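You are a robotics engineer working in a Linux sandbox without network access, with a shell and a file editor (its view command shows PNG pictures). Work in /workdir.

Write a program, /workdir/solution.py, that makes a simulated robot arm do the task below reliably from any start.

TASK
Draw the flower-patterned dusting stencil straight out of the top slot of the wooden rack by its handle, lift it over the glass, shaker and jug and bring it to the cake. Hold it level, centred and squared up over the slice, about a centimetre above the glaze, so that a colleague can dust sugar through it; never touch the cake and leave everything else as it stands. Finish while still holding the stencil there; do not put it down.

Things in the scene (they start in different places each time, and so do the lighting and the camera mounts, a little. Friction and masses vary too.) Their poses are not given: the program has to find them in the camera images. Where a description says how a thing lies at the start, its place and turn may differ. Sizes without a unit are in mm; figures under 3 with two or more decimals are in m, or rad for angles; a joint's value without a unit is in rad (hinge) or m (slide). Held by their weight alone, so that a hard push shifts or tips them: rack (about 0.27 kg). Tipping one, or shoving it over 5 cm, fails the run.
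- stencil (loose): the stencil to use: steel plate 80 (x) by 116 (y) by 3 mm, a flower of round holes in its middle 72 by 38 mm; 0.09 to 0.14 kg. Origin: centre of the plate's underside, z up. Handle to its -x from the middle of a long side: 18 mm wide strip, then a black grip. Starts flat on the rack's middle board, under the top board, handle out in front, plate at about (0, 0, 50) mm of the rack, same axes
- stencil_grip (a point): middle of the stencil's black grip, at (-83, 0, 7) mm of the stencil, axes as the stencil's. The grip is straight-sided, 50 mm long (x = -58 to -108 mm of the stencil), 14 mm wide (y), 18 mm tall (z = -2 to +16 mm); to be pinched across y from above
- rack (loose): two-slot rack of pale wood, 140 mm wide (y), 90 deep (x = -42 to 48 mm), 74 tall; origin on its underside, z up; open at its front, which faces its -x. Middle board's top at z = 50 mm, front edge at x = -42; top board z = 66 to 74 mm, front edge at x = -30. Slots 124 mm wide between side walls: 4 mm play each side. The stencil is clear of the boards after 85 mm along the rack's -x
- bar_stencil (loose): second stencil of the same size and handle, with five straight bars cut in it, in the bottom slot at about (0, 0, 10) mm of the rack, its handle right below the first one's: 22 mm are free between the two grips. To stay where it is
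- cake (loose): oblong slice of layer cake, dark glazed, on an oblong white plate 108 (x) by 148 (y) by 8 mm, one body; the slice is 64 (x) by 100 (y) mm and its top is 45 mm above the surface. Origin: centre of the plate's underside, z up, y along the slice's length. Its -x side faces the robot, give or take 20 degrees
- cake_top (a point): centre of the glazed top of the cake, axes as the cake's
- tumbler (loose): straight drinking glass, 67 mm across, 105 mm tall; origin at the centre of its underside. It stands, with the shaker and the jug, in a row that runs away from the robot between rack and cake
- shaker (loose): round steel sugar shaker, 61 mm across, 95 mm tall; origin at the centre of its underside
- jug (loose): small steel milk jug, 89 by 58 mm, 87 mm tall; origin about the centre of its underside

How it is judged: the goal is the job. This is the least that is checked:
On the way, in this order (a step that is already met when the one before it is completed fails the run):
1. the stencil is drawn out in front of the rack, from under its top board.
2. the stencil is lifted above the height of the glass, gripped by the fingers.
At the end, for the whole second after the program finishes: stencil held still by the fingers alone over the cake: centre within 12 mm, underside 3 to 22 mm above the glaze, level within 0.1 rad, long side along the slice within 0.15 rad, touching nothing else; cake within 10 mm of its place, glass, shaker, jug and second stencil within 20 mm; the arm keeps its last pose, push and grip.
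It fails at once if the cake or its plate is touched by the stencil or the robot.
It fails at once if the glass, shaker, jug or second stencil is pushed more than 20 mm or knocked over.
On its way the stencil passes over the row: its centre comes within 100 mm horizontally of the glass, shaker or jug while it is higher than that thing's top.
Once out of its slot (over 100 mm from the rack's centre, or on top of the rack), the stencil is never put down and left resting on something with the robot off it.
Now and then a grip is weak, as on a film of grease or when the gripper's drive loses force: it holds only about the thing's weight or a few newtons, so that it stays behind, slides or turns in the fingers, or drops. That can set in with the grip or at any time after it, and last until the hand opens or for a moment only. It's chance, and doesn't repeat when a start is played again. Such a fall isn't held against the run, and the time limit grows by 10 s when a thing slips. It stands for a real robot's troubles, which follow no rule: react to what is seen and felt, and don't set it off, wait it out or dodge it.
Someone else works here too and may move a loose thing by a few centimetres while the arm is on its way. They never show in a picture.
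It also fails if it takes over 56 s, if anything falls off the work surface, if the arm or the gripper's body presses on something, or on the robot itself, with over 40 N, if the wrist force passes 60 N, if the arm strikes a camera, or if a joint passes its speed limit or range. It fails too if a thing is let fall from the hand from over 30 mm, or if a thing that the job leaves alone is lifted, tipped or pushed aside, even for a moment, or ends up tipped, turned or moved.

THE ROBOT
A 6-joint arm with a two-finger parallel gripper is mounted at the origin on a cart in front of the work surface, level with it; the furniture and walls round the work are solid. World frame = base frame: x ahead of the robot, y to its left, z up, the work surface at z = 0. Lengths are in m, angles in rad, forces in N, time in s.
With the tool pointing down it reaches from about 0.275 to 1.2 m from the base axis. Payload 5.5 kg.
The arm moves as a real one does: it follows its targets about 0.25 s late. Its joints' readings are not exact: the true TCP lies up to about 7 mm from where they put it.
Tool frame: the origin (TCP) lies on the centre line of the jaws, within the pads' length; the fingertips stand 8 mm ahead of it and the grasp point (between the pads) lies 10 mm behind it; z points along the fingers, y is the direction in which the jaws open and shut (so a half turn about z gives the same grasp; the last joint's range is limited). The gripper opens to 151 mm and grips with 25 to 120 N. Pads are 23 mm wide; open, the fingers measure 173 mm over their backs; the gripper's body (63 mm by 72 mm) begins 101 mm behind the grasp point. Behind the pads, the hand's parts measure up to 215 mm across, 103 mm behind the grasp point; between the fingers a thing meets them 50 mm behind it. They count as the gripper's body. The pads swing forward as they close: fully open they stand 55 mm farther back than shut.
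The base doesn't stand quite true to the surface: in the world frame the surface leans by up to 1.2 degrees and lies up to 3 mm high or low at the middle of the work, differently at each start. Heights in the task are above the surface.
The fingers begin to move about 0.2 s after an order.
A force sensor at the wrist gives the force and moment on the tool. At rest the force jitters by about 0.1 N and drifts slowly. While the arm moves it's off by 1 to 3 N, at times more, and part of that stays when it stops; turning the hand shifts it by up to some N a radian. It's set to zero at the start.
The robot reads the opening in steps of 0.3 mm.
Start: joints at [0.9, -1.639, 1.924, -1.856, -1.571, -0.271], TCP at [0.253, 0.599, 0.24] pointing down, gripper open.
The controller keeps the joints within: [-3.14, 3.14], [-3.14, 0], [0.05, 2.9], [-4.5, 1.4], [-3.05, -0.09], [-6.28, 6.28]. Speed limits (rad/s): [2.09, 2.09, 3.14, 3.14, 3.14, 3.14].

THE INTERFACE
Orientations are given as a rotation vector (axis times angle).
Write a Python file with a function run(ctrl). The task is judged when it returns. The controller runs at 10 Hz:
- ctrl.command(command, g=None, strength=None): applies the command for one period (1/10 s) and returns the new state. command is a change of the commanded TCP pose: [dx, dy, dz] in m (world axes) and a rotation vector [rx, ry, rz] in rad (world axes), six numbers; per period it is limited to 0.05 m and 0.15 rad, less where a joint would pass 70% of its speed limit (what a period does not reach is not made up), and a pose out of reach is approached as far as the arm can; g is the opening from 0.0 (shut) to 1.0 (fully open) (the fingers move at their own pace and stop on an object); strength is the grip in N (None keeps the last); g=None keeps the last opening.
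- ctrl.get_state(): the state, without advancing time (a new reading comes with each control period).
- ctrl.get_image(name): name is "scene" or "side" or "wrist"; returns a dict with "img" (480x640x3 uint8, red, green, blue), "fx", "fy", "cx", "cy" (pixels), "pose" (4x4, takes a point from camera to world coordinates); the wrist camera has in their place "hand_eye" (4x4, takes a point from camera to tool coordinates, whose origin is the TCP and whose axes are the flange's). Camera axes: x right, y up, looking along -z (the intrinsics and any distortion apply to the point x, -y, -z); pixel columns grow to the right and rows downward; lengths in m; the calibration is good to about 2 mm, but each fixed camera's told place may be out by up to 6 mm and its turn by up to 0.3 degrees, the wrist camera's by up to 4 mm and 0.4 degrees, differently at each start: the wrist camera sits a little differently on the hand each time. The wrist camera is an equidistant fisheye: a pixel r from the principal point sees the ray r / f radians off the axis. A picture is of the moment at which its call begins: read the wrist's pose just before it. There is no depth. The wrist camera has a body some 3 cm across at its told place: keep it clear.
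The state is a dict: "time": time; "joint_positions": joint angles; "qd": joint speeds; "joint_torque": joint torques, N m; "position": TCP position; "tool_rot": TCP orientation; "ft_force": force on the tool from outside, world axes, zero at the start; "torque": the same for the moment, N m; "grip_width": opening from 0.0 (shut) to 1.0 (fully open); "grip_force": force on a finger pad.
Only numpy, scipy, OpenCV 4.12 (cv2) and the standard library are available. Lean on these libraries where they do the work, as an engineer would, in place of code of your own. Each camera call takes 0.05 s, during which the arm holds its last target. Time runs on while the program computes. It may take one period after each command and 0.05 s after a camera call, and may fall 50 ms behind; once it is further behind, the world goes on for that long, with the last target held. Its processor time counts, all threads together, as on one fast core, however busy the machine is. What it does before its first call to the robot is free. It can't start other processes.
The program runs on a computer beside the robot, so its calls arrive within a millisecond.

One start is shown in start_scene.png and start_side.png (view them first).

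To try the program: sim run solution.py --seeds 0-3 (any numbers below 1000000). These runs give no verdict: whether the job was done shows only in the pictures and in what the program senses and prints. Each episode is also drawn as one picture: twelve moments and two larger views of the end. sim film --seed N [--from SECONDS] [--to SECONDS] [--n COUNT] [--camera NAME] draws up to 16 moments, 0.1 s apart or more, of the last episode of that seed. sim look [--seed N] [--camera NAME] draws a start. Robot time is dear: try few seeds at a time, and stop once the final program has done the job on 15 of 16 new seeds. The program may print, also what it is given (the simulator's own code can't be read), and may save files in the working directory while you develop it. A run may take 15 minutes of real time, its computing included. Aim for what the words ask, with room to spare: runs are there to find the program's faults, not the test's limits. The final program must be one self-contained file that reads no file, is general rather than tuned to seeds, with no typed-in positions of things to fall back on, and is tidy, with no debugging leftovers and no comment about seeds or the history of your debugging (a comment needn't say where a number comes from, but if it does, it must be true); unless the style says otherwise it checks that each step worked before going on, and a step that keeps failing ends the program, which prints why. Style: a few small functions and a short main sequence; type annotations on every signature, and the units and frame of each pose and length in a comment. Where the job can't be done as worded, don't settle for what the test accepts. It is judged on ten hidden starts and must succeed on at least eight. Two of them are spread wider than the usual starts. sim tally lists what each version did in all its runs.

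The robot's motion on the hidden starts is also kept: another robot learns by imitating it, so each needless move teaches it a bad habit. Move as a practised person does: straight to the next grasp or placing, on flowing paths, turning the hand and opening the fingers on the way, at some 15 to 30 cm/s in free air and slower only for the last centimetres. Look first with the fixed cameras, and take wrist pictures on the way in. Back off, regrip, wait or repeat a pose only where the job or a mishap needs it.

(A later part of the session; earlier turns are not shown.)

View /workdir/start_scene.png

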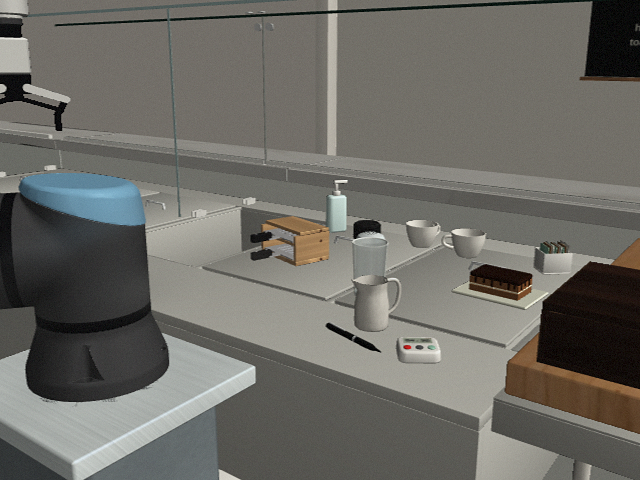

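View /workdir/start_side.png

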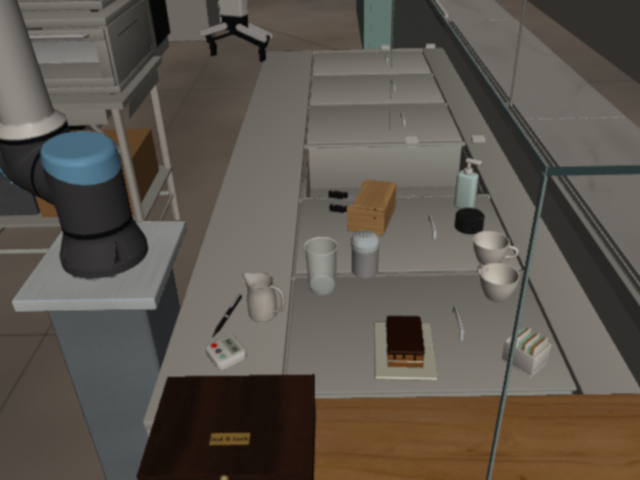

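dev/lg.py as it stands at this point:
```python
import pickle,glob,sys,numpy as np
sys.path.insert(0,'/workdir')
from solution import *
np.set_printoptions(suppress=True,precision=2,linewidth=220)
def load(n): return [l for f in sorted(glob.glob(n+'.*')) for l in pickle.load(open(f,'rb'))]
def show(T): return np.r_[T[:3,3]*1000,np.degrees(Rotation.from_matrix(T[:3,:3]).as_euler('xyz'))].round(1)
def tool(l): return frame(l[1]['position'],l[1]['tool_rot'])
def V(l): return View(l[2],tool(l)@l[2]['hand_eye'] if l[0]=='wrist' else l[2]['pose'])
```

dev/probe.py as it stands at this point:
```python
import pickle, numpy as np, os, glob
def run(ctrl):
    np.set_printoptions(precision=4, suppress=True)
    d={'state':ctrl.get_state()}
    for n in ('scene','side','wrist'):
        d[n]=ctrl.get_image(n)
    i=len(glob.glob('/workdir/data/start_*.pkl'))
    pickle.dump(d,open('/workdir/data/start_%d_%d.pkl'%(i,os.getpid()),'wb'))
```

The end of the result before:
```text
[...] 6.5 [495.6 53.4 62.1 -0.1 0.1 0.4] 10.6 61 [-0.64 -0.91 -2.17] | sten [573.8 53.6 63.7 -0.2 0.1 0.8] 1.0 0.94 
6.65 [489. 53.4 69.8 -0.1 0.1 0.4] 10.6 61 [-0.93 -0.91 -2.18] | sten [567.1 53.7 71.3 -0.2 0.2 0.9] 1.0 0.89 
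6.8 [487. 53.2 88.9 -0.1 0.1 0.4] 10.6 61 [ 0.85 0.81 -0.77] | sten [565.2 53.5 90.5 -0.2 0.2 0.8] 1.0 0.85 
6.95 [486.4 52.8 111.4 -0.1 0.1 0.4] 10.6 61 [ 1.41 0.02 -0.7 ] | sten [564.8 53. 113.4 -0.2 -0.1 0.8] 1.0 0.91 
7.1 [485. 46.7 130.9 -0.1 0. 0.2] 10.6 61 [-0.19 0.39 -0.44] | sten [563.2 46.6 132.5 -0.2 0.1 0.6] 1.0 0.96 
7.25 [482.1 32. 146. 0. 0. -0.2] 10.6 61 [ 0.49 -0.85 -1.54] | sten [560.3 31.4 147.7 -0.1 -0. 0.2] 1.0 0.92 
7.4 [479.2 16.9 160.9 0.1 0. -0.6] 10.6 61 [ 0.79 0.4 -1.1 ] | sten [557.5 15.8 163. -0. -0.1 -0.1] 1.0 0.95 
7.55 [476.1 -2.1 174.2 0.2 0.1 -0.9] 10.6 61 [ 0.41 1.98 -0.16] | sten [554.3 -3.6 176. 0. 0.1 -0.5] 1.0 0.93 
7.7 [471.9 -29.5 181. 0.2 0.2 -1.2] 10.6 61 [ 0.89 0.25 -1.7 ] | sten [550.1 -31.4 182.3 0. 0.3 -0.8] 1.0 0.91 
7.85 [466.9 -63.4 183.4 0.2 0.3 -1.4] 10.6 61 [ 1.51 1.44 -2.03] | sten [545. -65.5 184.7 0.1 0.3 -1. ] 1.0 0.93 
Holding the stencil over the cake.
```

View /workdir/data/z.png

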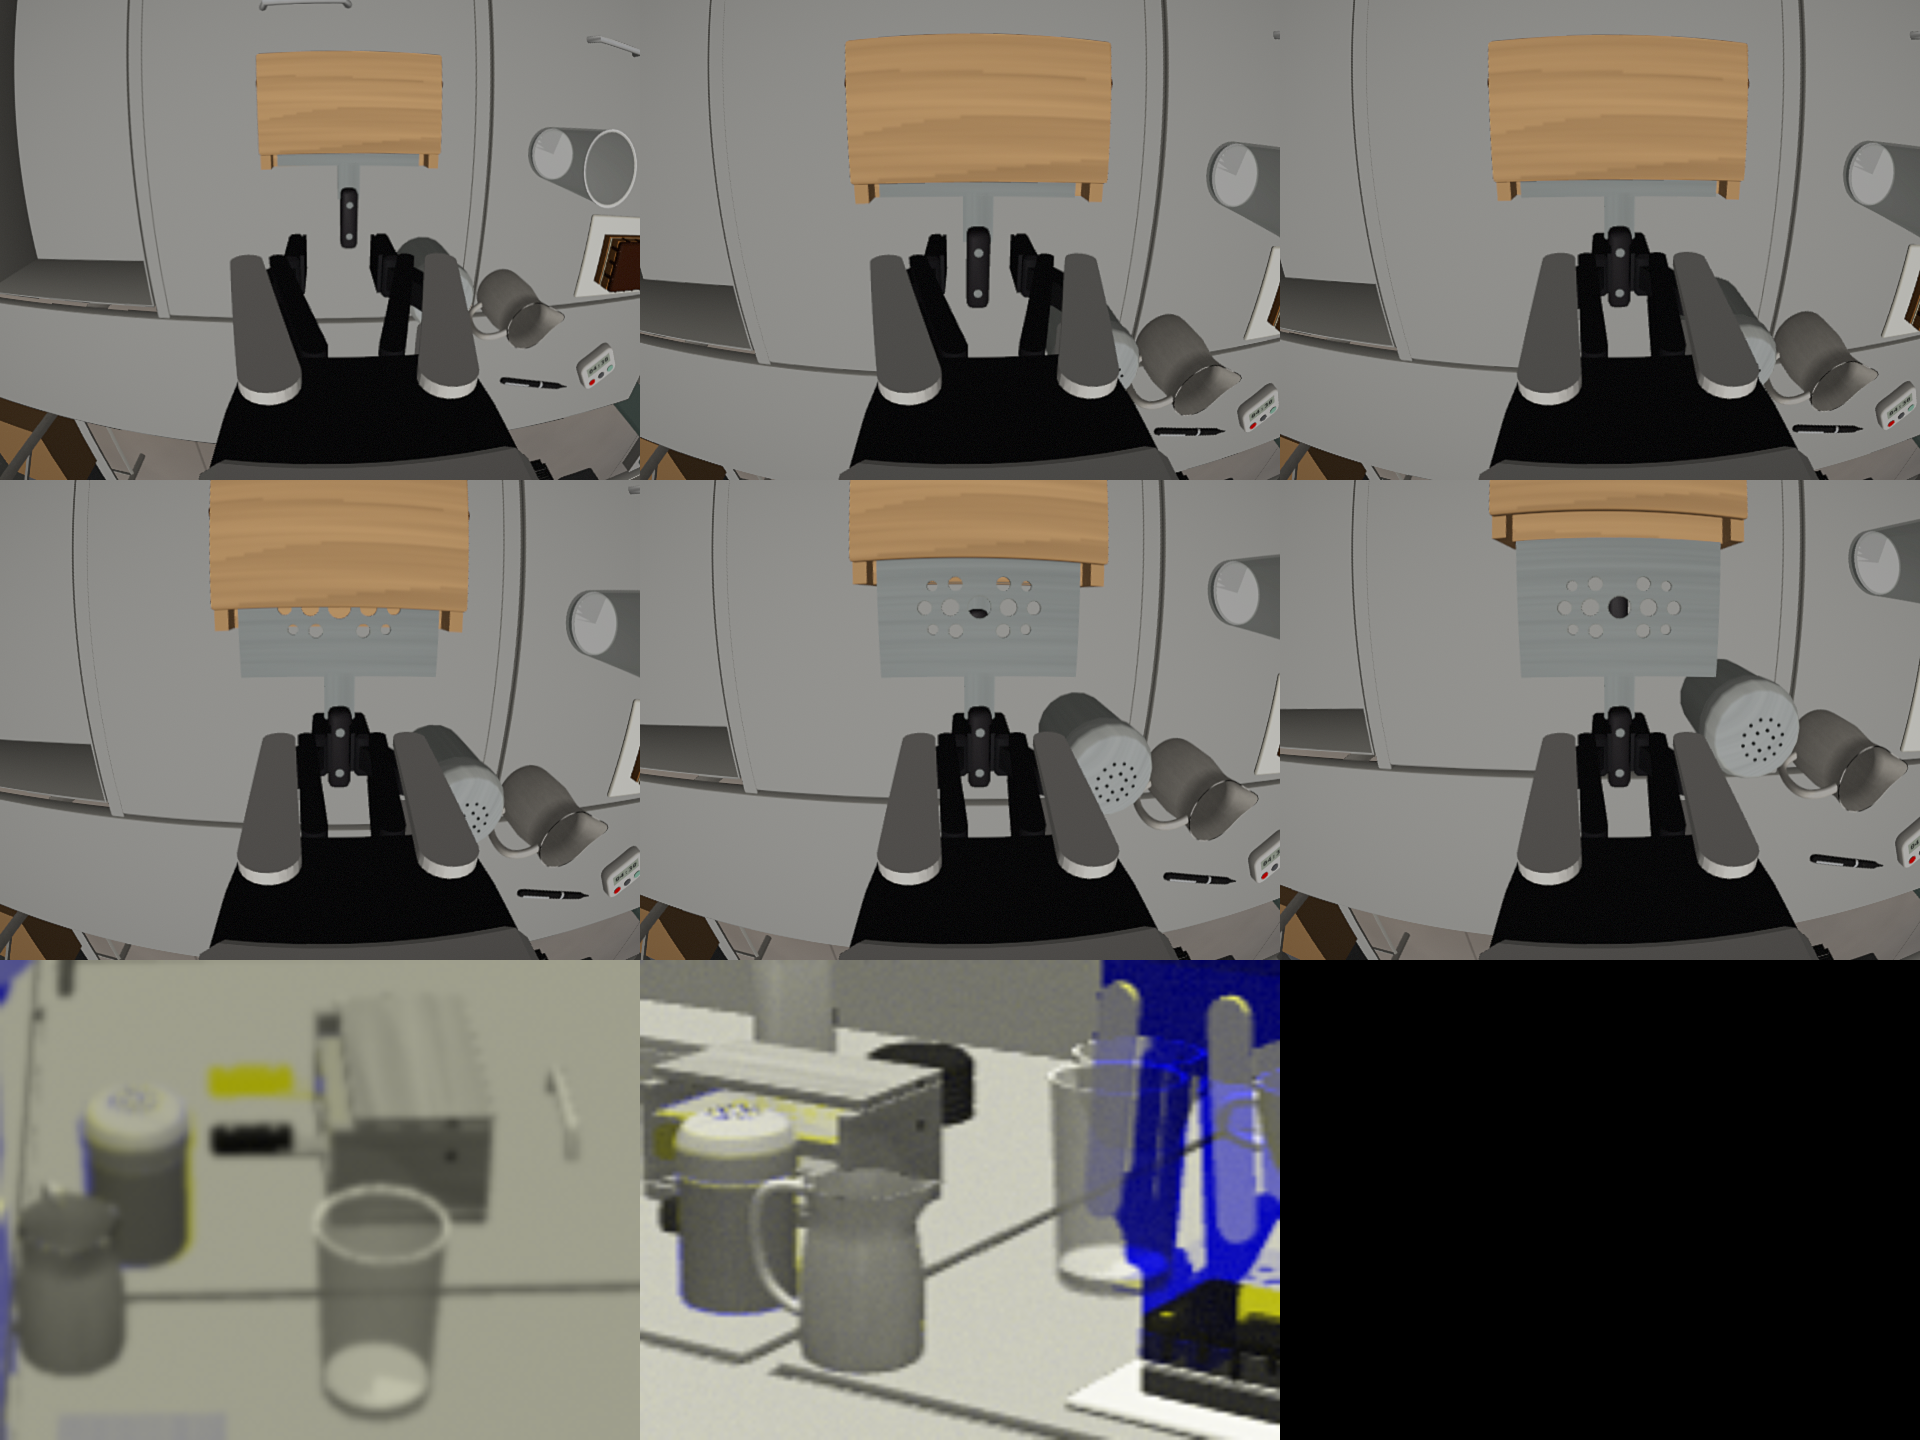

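```bash
cd /workdir; mkdir -p data/lk; for s in $(seq 200 295); do p=$(sim look --seed $s --camera side | awk '{print $2}'); mv $p data/lk/$s.png; done
cat > dev/k.py <<'E'
from lg import *
D=[pickle.load(open(f,'rb'))['side'] for f in glob.glob('data/start_*.pkl')]
P=np.eye(4); P[:3,3]=np.mean([d['pose'][:3,3] for d in D],0); P[:3,:3]=Rotation.from_matrix([d['pose'][:3,:3] for d in D]).mean().as_matrix()
ims=[]
for f in sorted(glob.glob('data/lk/*.png')):
    im=cv2.imread(f); v=View({**D[0],'img':im[...,::-1].copy()},P)
    T,s=search(RACK_PATCHES,[v],frame((.6,-.02,0)),(.15,.36,.5))
    T=fit(RACK_EDGES,[v],T,np.array([.01,.01,1e-4,1e-4,1e-4,.1])).pose
    c=v.project(apply(T,np.array([-.1,0,.03]))); k=1.3*np.linalg.norm(T[:3,3]-P[:3,3])/1.3*1.25
    M=np.array([[k,0,125-k*c[0]],[0,k,95-k*c[1]]]); o=cv2.warpAffine(im,M,(250,190),flags=cv2.INTER_CUBIC)
    q=v.project(apply(T,np.array([(-.04,-.058,0),(-.128,-.058,0),(-.128,.058,0),(-.04,.058,0)])))
    cv2.polylines(o,[(np.c_[q,np.ones(4)]@M.T).round().astype(np.int32)],False,(0,0,255),1); cv2.putText(o,f[-7:-4],(2,12),0,.45,(0,255,255),1); ims.append(o)
for j in (0,1): cv2.imwrite(f'data/k{j}.png',np.vstack([np.hstack(ims[i:i+8]) for i in range(48*j,48*j+48,8)]))
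E
python3 dev/k.py
```

View /workdir/data/k0.png

View /workdir/data/k1.png

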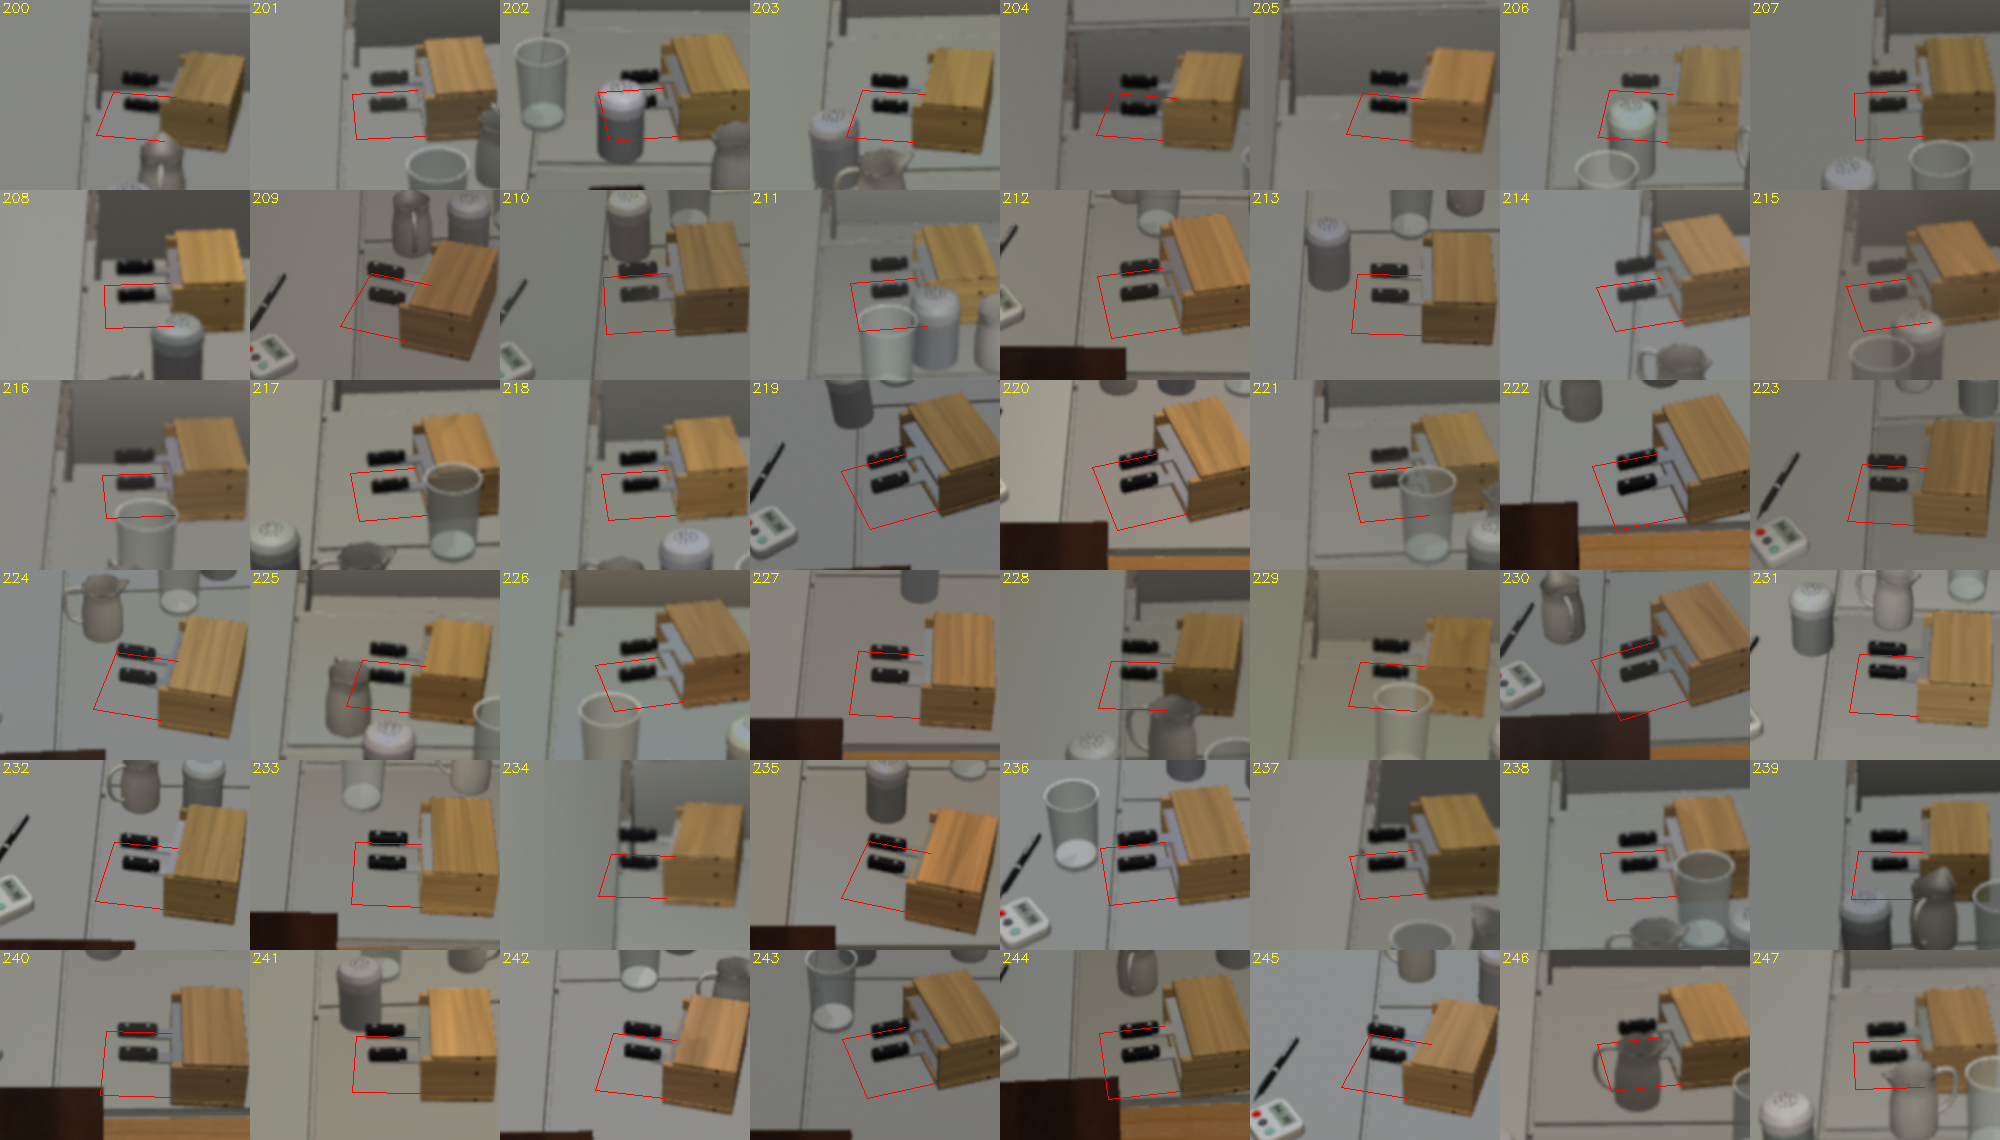

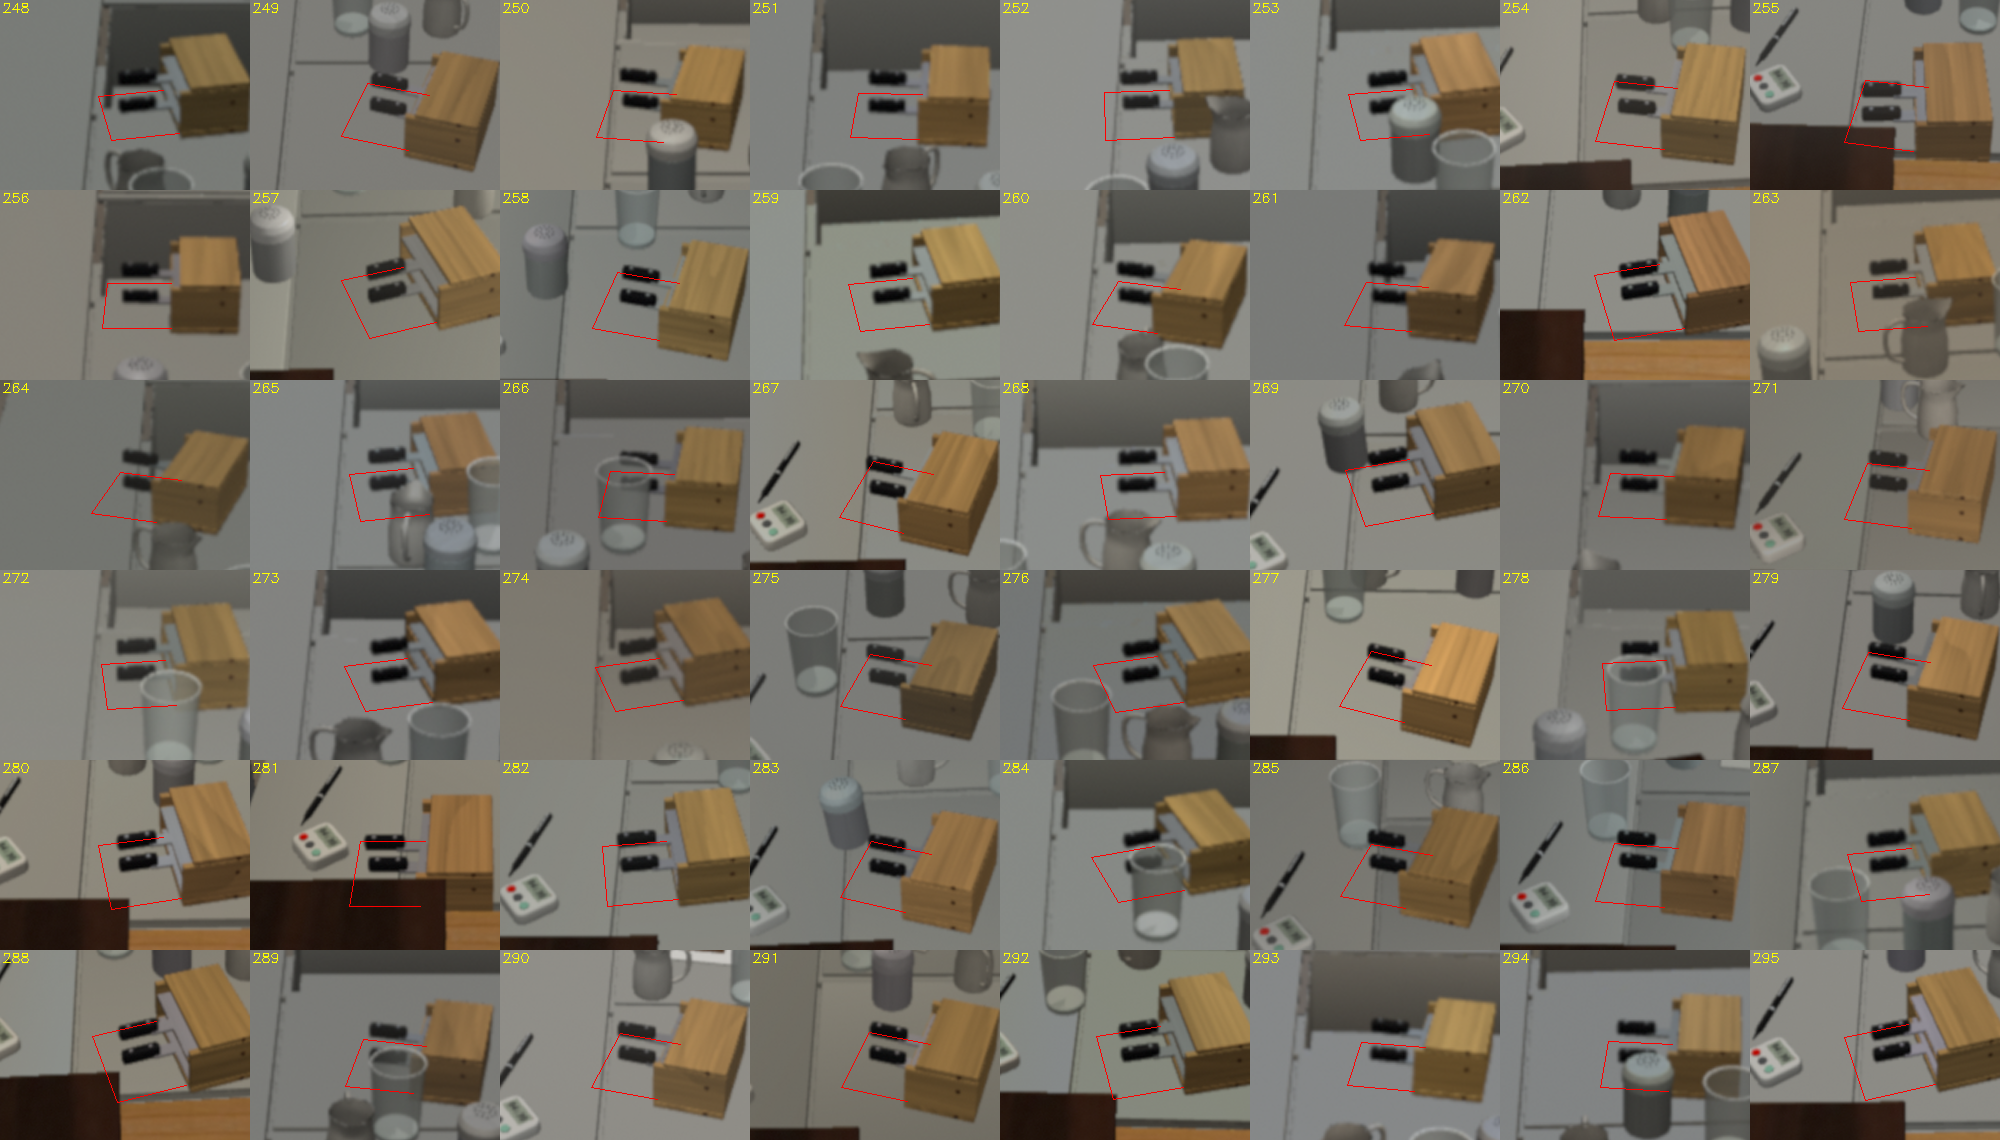

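```bash
cd /workdir && cat solution.py
```

```text
"""Draw the flower stencil out of its rack and hold it level over the cake.

The fixed cameras find rack and cake roughly. A wrist picture after every
command refines them and watches how the stencil sits in the fingers.

Lengths are in m, angles in rad, times in s, forces in N. A pose is a 4x4 matrix
from a thing's own frame to the world frame, unless a comment names another one.
A place is (x, y, heading) on the work surface, in the world frame. A cover is an
outline, in world points, that hides part of the stencil from the wrist camera.
"""
from copy import copy
from dataclasses import dataclass
from functools import cached_property
from typing import Any, Callable, NamedTuple, Optional, Sequence

import cv2
import numpy as np
from scipy.spatial.transform import Rotation

Array = np.ndarray
Vector = Sequence[float] | Array
Patches = list[tuple[Array, str, float]]  # points (m, thing's frame), their colour cue, weight

CYCLE = 0.15  # s, one command and one wrist picture
FREE_SPEED, DRAW_SPEED, LANDING_SPEED = 0.26, 0.09, 0.035  # m/s
TURN_SPEED = 0.7  # rad/s
FULL_OPENING, APPROACH_OPENING, LIGHT_PINCH = 0.151, 0.040, 0.0125  # m between the pads
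PAD_SWING = 0.001  # m that the pads push along the tool's z as they tighten
GRIP_FORCE, CRASH_FORCE = 60.0, 45.0  # N
SLOT_HEIGHT, SLOT_LIFT = 0.050, 0.006  # m along the rack's z: middle board, and lift off it
DRAW_LENGTH, STILL_ON_BOARD = 0.100, 0.062  # m along the rack's -x
CRUISE_HEIGHT = 0.165  # m, world z of the TCP; the glass is 0.105 tall
HOLD_HEIGHT = 0.045 + 0.012  # m, stencil's underside along the cake's z
OVERHANG = 0.118  # m from the pinch to the stencil's far edge
MAX_HAND_TILT = 0.5  # rad by which the hand may lean to level a turned stencil
LAY_RADIUS = 0.15  # m, horizontal sweep of the hand as it swings a hanging stencil flat
WORK_CENTRE = (0.6, -0.02, 0.0)  # m, world frame: middle of the area searched at the start
WORK_SPAN = (0.24, 0.43, 0.55)  # m, m and rad to either side of it
TRIES = 4


class Failure(Exception):
    """A step could not be done; the message says why."""


# ---------------------------------------------------------------- geometry

def frame(position: Vector = (0, 0, 0), rotvec: Vector = (0, 0, 0)) -> Array:
    """Pose from a position (m) and a rotation vector (rad)."""
    pose = np.eye(4)
    pose[:3, :3] = cv2.Rodrigues(np.asarray(rotvec, float))[0]
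    pose[:3, 3] = position
    return pose


def apply(pose: Array, points: Array) -> Array:
    """Points (m) taken through a pose."""
    return points @ pose[:3, :3].T + pose[:3, 3]


def offset(start: Array, end: Array) -> Array:
    """Shift (m) and rotation vector (rad) from one pose to another, in their parent's axes."""
    turn = Rotation.from_matrix(end[:3, :3] @ start[:3, :3].T).as_rotvec()
    return np.r_[end[:3, 3] - start[:3, 3], turn]


def gap(start: Array, end: Array) -> float:
    """Horizontal distance (m) between two poses."""
    return float(np.linalg.norm(end[:2, 3] - start[:2, 3]))


def heading(pose: Array) -> float:
    """Direction (rad about the world's z) of a pose's x axis."""
    return float(np.arctan2(pose[1, 0], pose[0, 0]))


def levelled(pose: Array) -> Array:
    """The pose with its z axis turned straight up."""
    return frame(pose[:3, 3], (0, 0, heading(pose)))


def ramp(value: Array | float, zero: float, one: float) -> Array:
    """0 at `zero`, 1 at `one`, linear between them and constant beyond."""
    return np.clip((value - zero) / (one - zero), 0, 1)


def grid(xs: Vector, ys: Vector, zs: Vector) -> Array:
    """All combinations of three coordinates, one to a row."""
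    return np.stack(np.meshgrid(xs, ys, zs), -1).reshape(-1, 3)


def ring(x0: float, x1: float, half_y: float, z: float) -> Array:
    """Points (m) round a level rectangle."""
    points = grid(np.linspace(x0, x1, 4), np.linspace(-half_y, half_y, 5), [z])
    return points[np.isin(points[:, 0], (x0, x1)) | (np.abs(points[:, 1]) == half_y)]


# ---------------------------------------------------------------- models of the things
# All lengths are in m in the thing's own frame. A row of an edge model holds a
# point, its outward normal, the z that forms the outline when the camera sees the
# wall below that point, and a colour: the RGB weights by which inside exceeds
# outside, and a weight for a change of colour of any kind.

def box_edges(x0: float, x1: float, half_y: float, top: float, foot: float, colour: Vector) -> Array:
    """Edge model of an upright box."""
    xs = np.arange(x0 + 0.005, x1 - 0.0049, 0.004)
    ys = np.arange(0.005 - half_y, half_y - 0.0049, 0.004)
    rows = [(x, y, top, sign, 0, 0) for x, sign in ((x0, -1), (x1, 1)) for y in ys]
    rows += [(x, sign * half_y, top, 0, sign, 0) for sign in (-1, 1) for x in xs]
    return np.array([(*row, foot, *colour) for row in rows])


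def disc_edges(x: float, y: float, z: float, radius: float, colour: Vector, count: int) -> Array:
    """Edge model of a level disc."""
    turns = np.linspace(0, 2 * np.pi, count, endpoint=False)
    return np.array([(x + radius * c, y + radius * s, z, c, s, 0, z, *colour)
                     for c, s in zip(np.cos(turns), np.sin(turns))])


WARMER, BRIGHTER = np.array([(0.5, 0, -0.5, 0), (0.33, 0.33, 0.33, 0)])
STEEL, HOLE = (-0.75, -0.75, 1.5, 1), (0.75, 0.75, -1.5, 1)  # steel is mostly bluer than what lies behind it
COLOUR_AXES = np.array([(0.23, 0.23, 0.23), (-1, -1, 2), (2, -2, 0)])  # hue counts for more than brightness
RACK_EDGES = box_edges(-0.030, 0.048, 0.070, 0.0722, 0.0, WARMER)  # the top board's edges are rounded
RACK_EDGES[RACK_EDGES[:, 3] == -1, 6] = 0.0722  # the open front has no wall
CAKE_EDGES = np.r_[box_edges(-0.0318, 0.0318, 0.0498, 0.0432, 0.0095, -BRIGHTER),
                   box_edges(-0.0529, 0.0529, 0.0729, 0.008, 0.005, BRIGHTER)]
HOLES = {(sx * x, sy * y, radius) for sx in (-1, 1) for sy in (-1, 1) for x, y, radius in
         ((0, 0, 0.0065), (0, 0.0165, 0.005), (0, 0.031, 0.004), (0.0135, 0.0135, 0.004))}
STENCIL_EDGES = np.vstack([box_edges(-0.040, 0.040, 0.058, 0.003, 0.003, STEEL),
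                           *[disc_edges(x, y, 0.003, radius, HOLE, 6) for x, y, radius in sorted(HOLES)],
                           *[disc_edges(x, 0, 0.016, 0.0028, BRIGHTER, 12) for x in (-0.070, -0.096)]])  # rivets

RACK_PATCHES: Patches = [
    (ring(-0.026, 0.044, 0.066, 0.074), "wood", 1.0),
    (grid([-0.038, 0, 0.044], [-0.066, 0.066], [0.004, 0.035]), "wood", 0.7),
    (grid(np.linspace(-0.104, -0.062, 4), [-0.003, 0.003], [0.017, 0.057]), "dark", 0.7),
    (grid([-0.13, -0.1, -0.08], [-0.04, 0.04], [0.03]), "pale", 0.5)]
CAKE_PATCHES: Patches = [
    (ring(-0.029, 0.029, 0.047, 0.045), "dark", 1.0),
    (np.r_[ring(-0.029, 0.029, 0.047, 0.045), ring(-0.029, 0.029, 0.047, 0.012)], "brown", 1.0),
    (ring(-0.048, 0.048, 0.068, 0.007), "white", 0.7)]
CAKE_SURROUNDINGS: Patches = [  # tell the cake from the corner of a big brown thing
    *[(grid([sign * 0.07], np.linspace(-0.08, 0.08, 5), [0.02]), "pale", 0.5) for sign in (-1, 1)],
    *[(grid(np.linspace(-0.06, 0.06, 5), [sign * 0.1], [0.02]), "pale", 0.5) for sign in (-1, 1)]]
ROOM_PATCHES: Patches = [(grid(np.linspace(-0.19, 0.07, 14), np.linspace(-0.075, 0.075, 9), [0.0]), "bare", 1.0)]

RACK_TOP = ring(-0.032, 0.050, 0.072, 0.074)  # outlines that hide what lies behind them
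STENCIL_PLATE = ring(-0.041, 0.041, 0.059, 0.003)
PIVOT = frame((-0.078, 0, 0.007))  # where the pads pinch the grip, stencil frame
SLOT_PINCH = frame((-0.078, 0, -0.002), (np.pi, 0, 0))  # tool pose in the stencil's frame
TABLE_PINCH = frame((-0.078, 0, 0.012), (np.pi, 0, 0))  # the same, fingertips clear of the surface
PROPPED = ((0, 0), (0, -0.2), (0, -0.4), (0.25, -0.2), (-0.25, -0.2))  # roll and pitch (rad) of a fallen stencil

# How far a fit may stray from its guess: x, y, z (m) and turns about them (rad), thing's frame.
ON_SURFACE = np.array([0.02, 0.02, 0.01, 0.01, 0.01, 0.2])
SLID_ONLY = np.array([0.004, 0.004, 0.0002, 0.0005, 0.0005, 0.03])
LYING = np.array([0.01, 0.01, 0.01, 0.1, 0.1, 0.1])
IN_FINGERS = np.array([0.003, 0.0005, 0.003, 0.003, 0.05, 0.005])
LOOSE_IN_FINGERS = np.array([0.01, 0.001, 0.01, 0.02, 0.1, 0.02])


# ---------------------------------------------------------------- vision

class View:
    """A picture and the pose of the camera that took it."""

    def __init__(self, shot: dict[str, Any], pose: Array) -> None:
        self.image = shot["img"]
        self.focal = float(shot["fx"])  # pixels
        self.centre = np.array([shot["cx"], shot["cy"]], np.float32)  # pixels
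        self.fisheye = "hand_eye" in shot
        self.pose = pose
        self.from_world = np.linalg.inv(pose)
        self.hidden = np.zeros(self.image.shape[:2], np.uint8)

    def project(self, points: Array) -> Array:
        """Pixels (column, row) of world points (m)."""
        x, y, z = np.moveaxis(apply(self.from_world.astype(points.dtype), points), -1, 0)
        radius = np.hypot(x, y) + 1e-9
        scale = self.focal * (np.arctan2(radius, -z) / radius if self.fisheye else -1 / z)
        return np.stack([x * scale, -y * scale], -1) + self.centre

    def behind(self, outline: Array) -> "View":
        """The same view, less what an outline (world points, m) hides."""
        view = copy(self)
        view.hidden = cv2.fillConvexPoly(self.hidden.copy(),
                                         cv2.convexHull(self.project(outline).round().astype(np.int32)), 1)
        return view

    def shows(self, pixels: Array) -> Array:
        """Which pixels are inside the picture and not hidden."""
        columns, rows = np.clip(pixels.round(), 0, (639, 479)).astype(int).T
        return ((pixels > 3) & (pixels < (636, 476))).all(-1) & (self.hidden[rows, columns] == 0)

    @cached_property
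    def cues(self) -> dict[str, Array]:
        """Half-size maps (0 to 1) of colour classes, judged against the work surface's colour."""
        image = cv2.resize(self.image, None, fx=0.5, fy=0.5, interpolation=cv2.INTER_AREA).astype(np.float32)
        pixels = self.project(grid(np.linspace(0.35, 0.8, 16), np.linspace(-0.4, 0.6, 24), [0.0]))
        columns, rows = (pixels[self.shows(pixels)] / 2).astype(int).T
        red, green, blue = cv2.split(image / np.median(image[rows, columns], 0))
        grey, warm = (red + green + blue) / 3, (red - blue) / (red + blue + 0.05)
        rough = cv2.morphologyEx(grey, cv2.MORPH_GRADIENT, np.ones((5, 5), np.uint8))
        cues = {"bare": ramp(rough, 0.12, 0.06) * ramp(np.abs(grey - 1), 0.25, 0.15) * ramp(np.abs(warm), 0.05, 0.03),
                "wood": ramp(warm, 0.12, 0.24) * ramp(red, 0.35, 0.55),
                "dark": ramp(grey, 0.55, 0.35),
                "brown": ramp(warm, 0.04, 0.16) * ramp(grey, 0.75, 0.55),
                "white": ramp(grey, 0.95, 1.2) * ramp(warm, 0.2, 0.1),
                "pale": ramp(grey, 0.5, 0.8) * ramp(warm, 0.2, 0.1)}
        return {name: cv2.GaussianBlur(cue, (3, 3), 0) for name, cue in cues.items()}


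class Fit(NamedTuple):
    """An edge model laid over a picture."""
    pose: Array
    shown: float  # share of the model's edge points that should be visible
    matched: float  # share of the model's edge points that lie on an edge of the picture

    def good(self, least: float, share: float = 0.6) -> bool:
        """Whether `least` of all points and `share` of the visible ones match."""
        return self.matched >= max(least, share * self.shown)


def match(patches: Patches, views: list[View], places: Array) -> Array:
    """How well (0 to 1) the pictures' colours bear out a thing at each place."""
    x0, y0, turn = places.T[..., None].astype(np.float32)
    cos, sin, total = np.cos(turn), np.sin(turn), 0.0
    for points, cue, weight in patches:
        x, y, z = points.T.astype(np.float32)
        world = np.stack([x0 + cos * x - sin * y, y0 + sin * x + cos * y, 0 * x0 + z], -1)
        seen = [cv2.remap(view.cues[cue], view.project(world) / 2 - 0.25, None, cv2.INTER_LINEAR).mean(1)
                for view in views]
        total = total + weight * np.log(np.array(seen) + 0.1).mean(0)
    return np.exp(total / sum(patch[2] for patch in patches)) - 0.1


def search(patches: Patches, views: list[View], around: Array, span: Vector) -> tuple[Array, float]:
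    """Best-matching pose within a span (m, m, rad) of another, coarse to fine, and its score."""
    place, step = (*around[:2, 3], heading(around)), np.array([0.015, 0.015, 0.18])
    for _ in range(3):
        places = grid(*[c + d * np.arange(-round(s / d), round(s / d) + 1) for c, s, d in zip(place, span, step)])
        scores = match(patches, views, places)
        place, span, step = places[scores.argmax()], step, step / 3
    return frame((*place[:2], around[2, 3]), (0, 0, place[2])), float(scores.max())


def edge_offsets(view: View, pixels: Array, normals: Array, colours: Array, reach: int) -> tuple[Array, Array]:
    """Distance (pixels) along each normal to the edge within reach, and that edge's contrast."""
    steps = np.arange(-reach - 1, reach + 1.1, 0.5)
    lines = pixels[:, None] + normals[:, None] * steps[:, None]
    sideways = normals[:, None, ::-1] * (1, -1)
    profile = np.mean([cv2.remap(view.image, (lines + shift * sideways).astype(np.float32), None, cv2.INTER_LINEAR,
                                 borderMode=cv2.BORDER_REPLICATE) for shift in (-1, 0, 1)], axis=0)
    jump, steps = profile[:, :-4] - profile[:, 4:], steps[2:-2]
    contrast = (jump * colours[:, None, :3]).sum(2) + colours[:, 3:] * np.linalg.norm(jump @ COLOUR_AXES.T, axis=2)
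    best = (contrast * np.exp(-0.5 * (steps / reach) ** 2)).argmax(1)[:, None]
    peak = np.take_along_axis(contrast, best, 1)
    weights = np.clip(contrast - peak / 2, 0, None) * (np.abs(steps - steps[best]) <= 1.5)
    return weights @ steps / (weights.sum(1) + 1e-9), peak[:, 0]


def edge_equations(edges: Array, view: View, moved: Callable[[Array], Array], change: Array,
                   reach: int) -> tuple[Array, ...]:
    """For each edge point of the pose moved(change): offset (pixels), its slopes in `change`, shown, found."""
    pose, points, outward = moved(change), edges[:, :3].copy(), edges[:, 3:6]
    wall_seen = ((apply(np.linalg.inv(pose), view.pose[:3, 3]) - points) * outward).sum(1) > 0
    points[wall_seen, 2] = edges[wall_seen, 6]
    pixels = view.project(apply(pose, points))
    along = view.project(apply(pose, points + 1e-3 * np.cross(outward, (0, 0, 1)))) - pixels
    normals = along[:, ::-1] * (1, -1) / np.linalg.norm(along, axis=1)[:, None]
    normals *= np.sign(((view.project(apply(pose, points + 1e-3 * outward)) - pixels) * normals).sum(1))[:, None]
    offsets, contrast = edge_offsets(view, pixels, normals, edges[:, 7:], reach)
    slopes = np.stack([((view.project(apply(moved(change + nudge), points)) - pixels) * normals).sum(1) / 1e-4
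                       for nudge in np.eye(6) * 1e-4], 1)
    shown = view.shows(pixels)
    return offsets, slopes, shown, shown & (contrast > 5)

< truncated lines 278-477 >
...    for angle in np.arange(0, 1.7, 0.14) for slide in (0, 0.01)]
        rough = best_of([fit(STENCIL_EDGES, [self.arm.view], guess, LOOSE_IN_FINGERS, PIVOT) for guess in guesses])
        return self.accept(fit(STENCIL_EDGES, [self.arm.view], rough.pose, LOOSE_IN_FINGERS, PIVOT))

    def firm(self, sag: float, cover: Optional[Array] = None) -> bool:
        """Whether the grip is strong and the stencil has not slid, reared up or sagged by over `sag` (rad)."""
        self.measure(cover)
        slip = offset(self.first @ PIVOT, self.held @ PIVOT)  # tool axes
        return self.strong and self.seen and np.linalg.norm(slip[:3]) < 0.005 and -sag < slip[4] < 0.06


# ---------------------------------------------------------------- the steps of the job

@dataclass
class Scene:
    """The latest poses of rack and cake, and the side camera's picture of the start."""
    rack: Array
    cake: Array
    overview: View


def survey(arm: Arm) -> Scene:
    """Find rack and cake with the fixed cameras."""
    centre = frame(WORK_CENTRE)
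    for _ in range(TRIES):
        views = [arm.look("side"), arm.look("scene")]
        rack, rack_score = search(RACK_PATCHES, views, centre, WORK_SPAN)
        cake, cake_score = search(CAKE_PATCHES + CAKE_SURROUNDINGS, views, centre, WORK_SPAN)
        if min(rack_score, cake_score) > 0.4:
            cake, _ = search(CAKE_PATCHES, views, frame(cake[:3, 3]), (0.03, 0.03, 0.55))
            return Scene(rack, cake, views[0])
    raise Failure(f"cannot find the {'rack' if rack_score < cake_score else 'cake'}")


def find_in_slot(view: View, rack: Array, slot: Array) -> Optional[Array]:
    """The stencil's pose in the rack's frame: at an earlier such pose, or farther in or out. None if unseen."""
    views = [view.behind(apply(rack, RACK_TOP))]
    result = fit(STENCIL_EDGES, views, rack @ slot, SLID_ONLY)
    if not result.good(0.15, 0.8):
        result = best_of([fit(STENCIL_EDGES, views, rack @ slot @ frame((x, 0, 0)), SLID_ONLY)
                          for x in np.arange(-0.028, 0.01, 0.004)])
    return np.linalg.inv(rack) @ result.pose if result.good(0.15, 0.66) else None


def reach_into_rack(arm: Arm, scene: Scene, slot: Array) -> Array:
    """Bring the open fingers round the upper grip. Takes and returns the stencil's pose in the rack's frame."""
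    unseen = 0 if arm.tool[2, 3] < CRUISE_HEIGHT else 3  # pictures since the stencil was last seen
    for _ in range(90):
        goal = scene.rack @ slot @ SLOT_PINCH
        arm.swoop(goal if unseen < 3 else frame((0, 0, 0.06)) @ goal)
        unseen += 1
        if arm.tool[2, 3] > 0.12 and abs(arm.width - APPROACH_OPENING) < 0.001:
            centre_camera(arm)
        if gap(arm.tool, goal) > 0.2:
            continue
        rack = track(RACK_PATCHES, RACK_EDGES, arm.view, scene.rack)
        if rack.good(0.65):
            scene.rack = rack.pose
            seen = find_in_slot(arm.view, scene.rack, slot)
            if seen is not None:
                slot, unseen = seen, 0
                if arm.reached(scene.rack @ slot @ SLOT_PINCH, 0.0012):
                    return slot
    raise Failure("cannot line the fingers up with the stencil in the rack")


def draws_freely(arm: Arm, scene: Scene, grip: Grip, sag: float) -> bool:
    """Whether the stencil follows the fingers, to within a sag (rad), and the rack stays behind."""
    rack = fit(RACK_EDGES, [arm.view], scene.rack, SLID_ONLY)
    return grip.firm(sag, apply(scene.rack, RACK_TOP)) and rack.good(0.2, 0.5) and gap(rack.pose, scene.rack) < 0.006


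def draw_out(arm: Arm, scene: Scene, grip: Grip, sag: float) -> bool:
    """Ease the stencil off its board and pull it straight out; False if it slips while the board can still bear it."""
    start = arm.tool
    lifted = frame((0, 0, SLOT_LIFT - PAD_SWING)) @ arm.target
    drawn = scene.rack @ frame((-DRAW_LENGTH, 0, SLOT_HEIGHT + SLOT_LIFT)) @ SLOT_PINCH
    goal = lifted
    for _ in range(30):
        if not draws_freely(arm, scene, grip, sag) and gap(start, arm.tool) < STILL_ON_BOARD:
            return False
        if gap(arm.target, drawn) < 0.008:
            return True
        if arm.reached(lifted, 0.003):
            goal = drawn
        arm.step(goal, DRAW_SPEED)
    raise Failure("the arm cannot draw the stencil out")


def push_back(arm: Arm, scene: Scene, grip: Grip, slot: Array) -> Optional[Array]:
    """Return a slipping stencil to its slot and let go.

    Takes and returns its pose in the rack's frame; returns None if it has fallen out.
    """
    arm.halt()
    for _ in range(20):
        slid = offset(grip.first @ PIVOT, grip.held @ PIVOT)[0]  # m along the tool's x
        goal = scene.rack @ slot @ frame((-slid, 0, SLOT_LIFT / 2)) @ SLOT_PINCH
        if arm.reached(goal, 0.002) or arm.width < 0.003:
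            break
        arm.step(goal, DRAW_SPEED)
        grip.measure(apply(scene.rack, RACK_TOP))
    release(arm)
    for _ in range(3):  # it may still be rocking
        seen = find_in_slot(arm.view, scene.rack, slot)
        if seen is not None:
            return seen
        arm.step(arm.target)
    return None


def release(arm: Arm) -> None:
    """Open the fingers where they are."""
    arm.opening = APPROACH_OPENING
    for _ in range(8):
        arm.step(arm.target)
        if arm.width > 0.7 * APPROACH_OPENING:
            return
    raise Failure("the fingers do not open")


def take_from_rack(arm: Arm, scene: Scene) -> Grip:
    """Grip the upper stencil and draw it out, gripping afresh if it slips."""
    slot = frame((0, 0, SLOT_HEIGHT))  # stencil pose in the rack's frame
    for attempt in range(TRIES):
        slot = reach_into_rack(arm, scene, slot)
        grip = Grip(arm, scene.rack @ slot, apply(scene.rack, RACK_TOP))
        if draw_out(arm, scene, grip, 0.028 + 0.005 * attempt):
            return grip
        print("The stencil slips in the rack; gripping it again.")
        returned = push_back(arm, scene, grip, slot)
        if returned is None:
            return pick_up(arm, scene, grip.stencil)
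        slot = returned
    raise Failure("the stencil keeps slipping in the rack")


def watch_cake(view: View, scene: Scene, sightings: list[tuple[View, float]]) -> bool:
    """Refine the cake's pose from a view and the earlier ones, kept with their matched shares; False if unseen."""
    result = track(CAKE_PATCHES, CAKE_EDGES, view, scene.cake)
    if not result.good(0.2, 0.65):
        return False
    if not sightings or gap(result.pose, scene.cake) > 0.01:  # it has been moved
        scene.cake = result.pose
        sightings.clear()
    sightings.append((view, result.matched))
    scene.cake = fit(CAKE_EDGES, [seen for seen, _ in sightings[-6:]], levelled(scene.cake), ON_SURFACE).pose
    return True


def check_rim(view: View, scene: Scene) -> bool:
    """Trim the cake's place by what shows of it round the stencil; False if that isn't where it should be."""
    result = fit(CAKE_EDGES, [view], scene.cake, SLID_ONLY)
    if result.good(0.12, 0.7):
        scene.cake = result.pose
    return result.good(0.12, 0.7)


def lookout(scene: Scene) -> Array:
    """Stencil pose on the way from the rack, high and short of the cake, from which the cake is in view."""
    way_back = apply(scene.rack, np.array([-DRAW_LENGTH, 0, 0]))[:2] - scene.cake[:2, 3]
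    return frame((*(0.14 * way_back / np.linalg.norm(way_back)), CRUISE_HEIGHT - 0.005)) @ scene.cake


def carry_to_cake(arm: Arm, scene: Scene, grip: Grip) -> bool:
    """Lift the stencil over the row and lower it into place above the cake; False if it slips."""
    sightings: list[tuple[View, float]] = []
    stalled = 0  # pictures taken at the goal without seeing the cake
    for _ in range(130):
        measured = sum(share ** 2 for _, share in sightings) > 0.45  # one full view, or several part views
        goal = (scene.cake @ frame((0, 0, HOLD_HEIGHT)) if measured else lookout(scene)) @ np.linalg.inv(grip.held)
        arm.swoop(goal)
        if not grip.firm(0.05):
            return False
        view = arm.view.behind(apply(grip.stencil, STENCIL_PLATE))
        landing = measured and gap(grip.stencil, scene.cake) < 0.04
        seen = check_rim(view, scene) if landing else watch_cake(view, scene, sightings)
        if landing and seen and arm.reached(goal, 0.002) and gap(grip.stencil, scene.cake) < 0.003:
            return True
        stalled += arm.reached(goal, 0.004) and not seen
        if landing and stalled > 2:
            print("The cake is not where it was; backing off to look.")
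            sightings, stalled = [], 0
    raise Failure("cannot see the cake well enough to centre the stencil over it")


def steady_aloft(arm: Arm, grip: Grip) -> None:
    """Stop, and rise until a swinging stencil clears the row and has come to rest or fallen."""
    arm.halt()
    goal, before = arm.target.copy(), grip.droop
    for _ in range(20):
        if not grip.measure():
            grip.rediscover()
        goal[2, 3] = max(goal[2, 3], grip.clear_height)
        if grip.empty or arm.reached(goal, 0.015) and abs(grip.droop - before) < 0.01:
            return
        before = grip.droop
        arm.step(goal)


def bare_spot(scene: Scene, near: Array) -> Array:
    """Pose of a nearby bare patch of surface, with room for the stencil behind its origin."""
    places = grid(np.arange(0.34, 0.75, 0.02), np.arange(-0.44, 0.45, 0.02), np.arange(-1.6, 1.7, 0.4))
    places = places[places[:, 0] - LAY_RADIUS * np.cos(places[:, 2]) > 0.33]
    detour = np.linalg.norm(places[:, :2] - near[:2, 3], axis=1) + 0.1 * np.abs(places[:, 2] - heading(near))
    bareness = match(ROOM_PATCHES, [scene.overview], places)
    best = (bareness - 0.1 * detour).argmax()
    if bareness[best] < 0.8:
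        raise Failure("there is no bare spot on which to level the stencil")
    x, y, turn = places[best]
    rack_share = ramp(y, scene.cake[1, 3], scene.rack[1, 3])
    return frame((x, y, rack_share * scene.rack[2, 3] + (1 - rack_share) * scene.cake[2, 3]), (0, 0, turn))


def on_arc(spot: Array, angle: float) -> Array:
    """Tool pose at an elevation (rad) on an arc down behind a spot, leaning so that the stencil cannot jam."""
    position = (-LAY_RADIUS * np.cos(angle), 0, 0.015 + 0.135 * np.sin(angle))
    return spot @ frame(position, (0, -min(angle, MAX_HAND_TILT), 0)) @ frame(rotvec=(np.pi, 0, 0))


def level_on_surface(arm: Arm, scene: Scene, grip: Grip) -> bool:
    """Rest the stencil's far edge on a bare spot and swing its handle down, unless it needs that no longer.

    Returns whether the fingers hold it firmly again.
    """
    spot, droop = bare_spot(scene, arm.tool), grip.droop
    above = on_arc(spot, np.pi / 2)
    for _ in range(50):
        above[2, 3] = max(arm.target[2, 3], grip.clear_height)
        arm.step(above, 0.18)
        grip.measure()
        if grip.usable or grip.empty:
            return grip.usable
        if arm.reached(above, 0.02):
            break
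    holds = grip.strong and grip.seen and abs(grip.droop - droop) < 0.08  # it has followed the leaning hand
    arm.opening = LIGHT_PINCH
    arm.move(on_arc(spot, np.pi / 2), 0.18, 0.03)
    for angle in np.arange(np.pi / 2, 0, -0.08):
        arm.step(on_arc(spot, angle))
        grip.measure()
    arm.move(on_arc(spot, 0), LANDING_SPEED, 0.003)
    if holds:
        grip.squeeze()
    return holds and (grip.measure() or grip.rediscover()) and grip.usable


def find_lying(view: View, around: Array) -> Fit:
    """Look for the stencil lying, flat or propped up, on the surface around a pose, by its black grip."""
    axis = np.arange(-0.3, 0.3, 0.002)  # m; one pixel of the map to 2 mm
    pixels = view.project(apply(around, grid(axis, axis, [0.014]))).reshape(len(axis), -1, 2).astype(np.float32)
    dark = cv2.remap(view.cues["dark"], pixels / 2 - 0.25, None, cv2.INTER_LINEAR) > 0.5
    guesses = [around]
    for outline in cv2.findContours(dark.astype(np.uint8), cv2.RETR_EXTERNAL, cv2.CHAIN_APPROX_NONE)[0]:
        centre, sides, degrees = cv2.minAreaRect(outline)
        if 17 < max(sides) < 33 and 4 < min(sides) < 14:
            turn = np.radians(degrees + 90 * (sides[1] > sides[0]))
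            middle = around @ frame((*(axis[0] + 0.002 * np.array(centre)), 0.002))
            guesses += [middle @ frame(rotvec=(0, 0, turn + flip)) @ frame((0, 0, 0.06 * abs(roll)), (roll, pitch, 0))
                        @ frame((0.083, 0, 0)) for flip in (0, np.pi) for roll, pitch in PROPPED]
    rough = best_of([fit(STENCIL_EDGES, [view], guess, LYING) for guess in guesses])
    return fit(STENCIL_EDGES, [view], rough.pose, LYING)


def pick_up(arm: Arm, scene: Scene, around: Array) -> Grip:
    """Find the stencil on the surface around a pose, backing off if the hand hides it, and grip it."""
    around, start = levelled(around), arm.target.copy()
    around[2, 3] = (scene.rack[2, 3] + scene.cake[2, 3]) / 2
    arm.opening = APPROACH_OPENING
    stencil = find_lying(arm.view, around)
    for back, height in ((0, 0.2), (0.09, 0.2), (0.09, 0.28)):  # m along the tool's -x, and world z
        if not stencil.good(0.5):
            goal = start @ frame((-back, 0, 0))
            goal[2, 3] = max(height, start[2, 3])
            arm.move(goal, FREE_SPEED, 0.02)
            stencil = find_lying(arm.view, around)
    if not stencil.good(0.5):
        raise Failure("the stencil has fallen and cannot be seen lying face up")
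    for _ in range(70):
        goal = stencil.pose @ TABLE_PINCH
        if arm.reached(goal, 0.002) or arm.reached(goal, 0.01) and arm.state["ft_force"][2] > 8:
            arm.halt()
            return Grip(arm, stencil.pose)
        arm.swoop(goal)
        latest = fit(STENCIL_EDGES, [arm.view], stencil.pose, LYING)
        stencil = latest if latest.good(0.5) else stencil
    raise Failure("cannot reach the stencil where it lies")


def recover(arm: Arm, scene: Scene, grip: Grip) -> Grip:
    """Get a firm, nearly level hold again after a slip outside the rack."""
    grip.slips += 1
    steady_aloft(arm, grip)
    if grip.usable or not grip.empty and level_on_surface(arm, scene, grip):
        print("The stencil has turned in the fingers; leaning the hand to keep it level.")
        grip.first = grip.held
        return grip
    print("The stencil has slipped from the grip; picking it up again.")
    release(arm)
    return pick_up(arm, scene, arm.tool @ np.linalg.inv(TABLE_PINCH))


def run(ctrl: Any) -> None:
    """Do the job, or print why it could not be done."""
    cv2.setNumThreads(1)
    arm = Arm(ctrl)
    try:
        scene = survey(arm)
        grip = take_from_rack(arm, scene)
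        for _ in range(TRIES):
            if carry_to_cake(arm, scene, grip):
                print("Holding the stencil over the cake.")
                return
            grip = recover(arm, scene, grip)
        raise Failure("the stencil keeps slipping on its way to the cake")
    except Failure as failure:
        print(f"Stopped: {failure}.")
```

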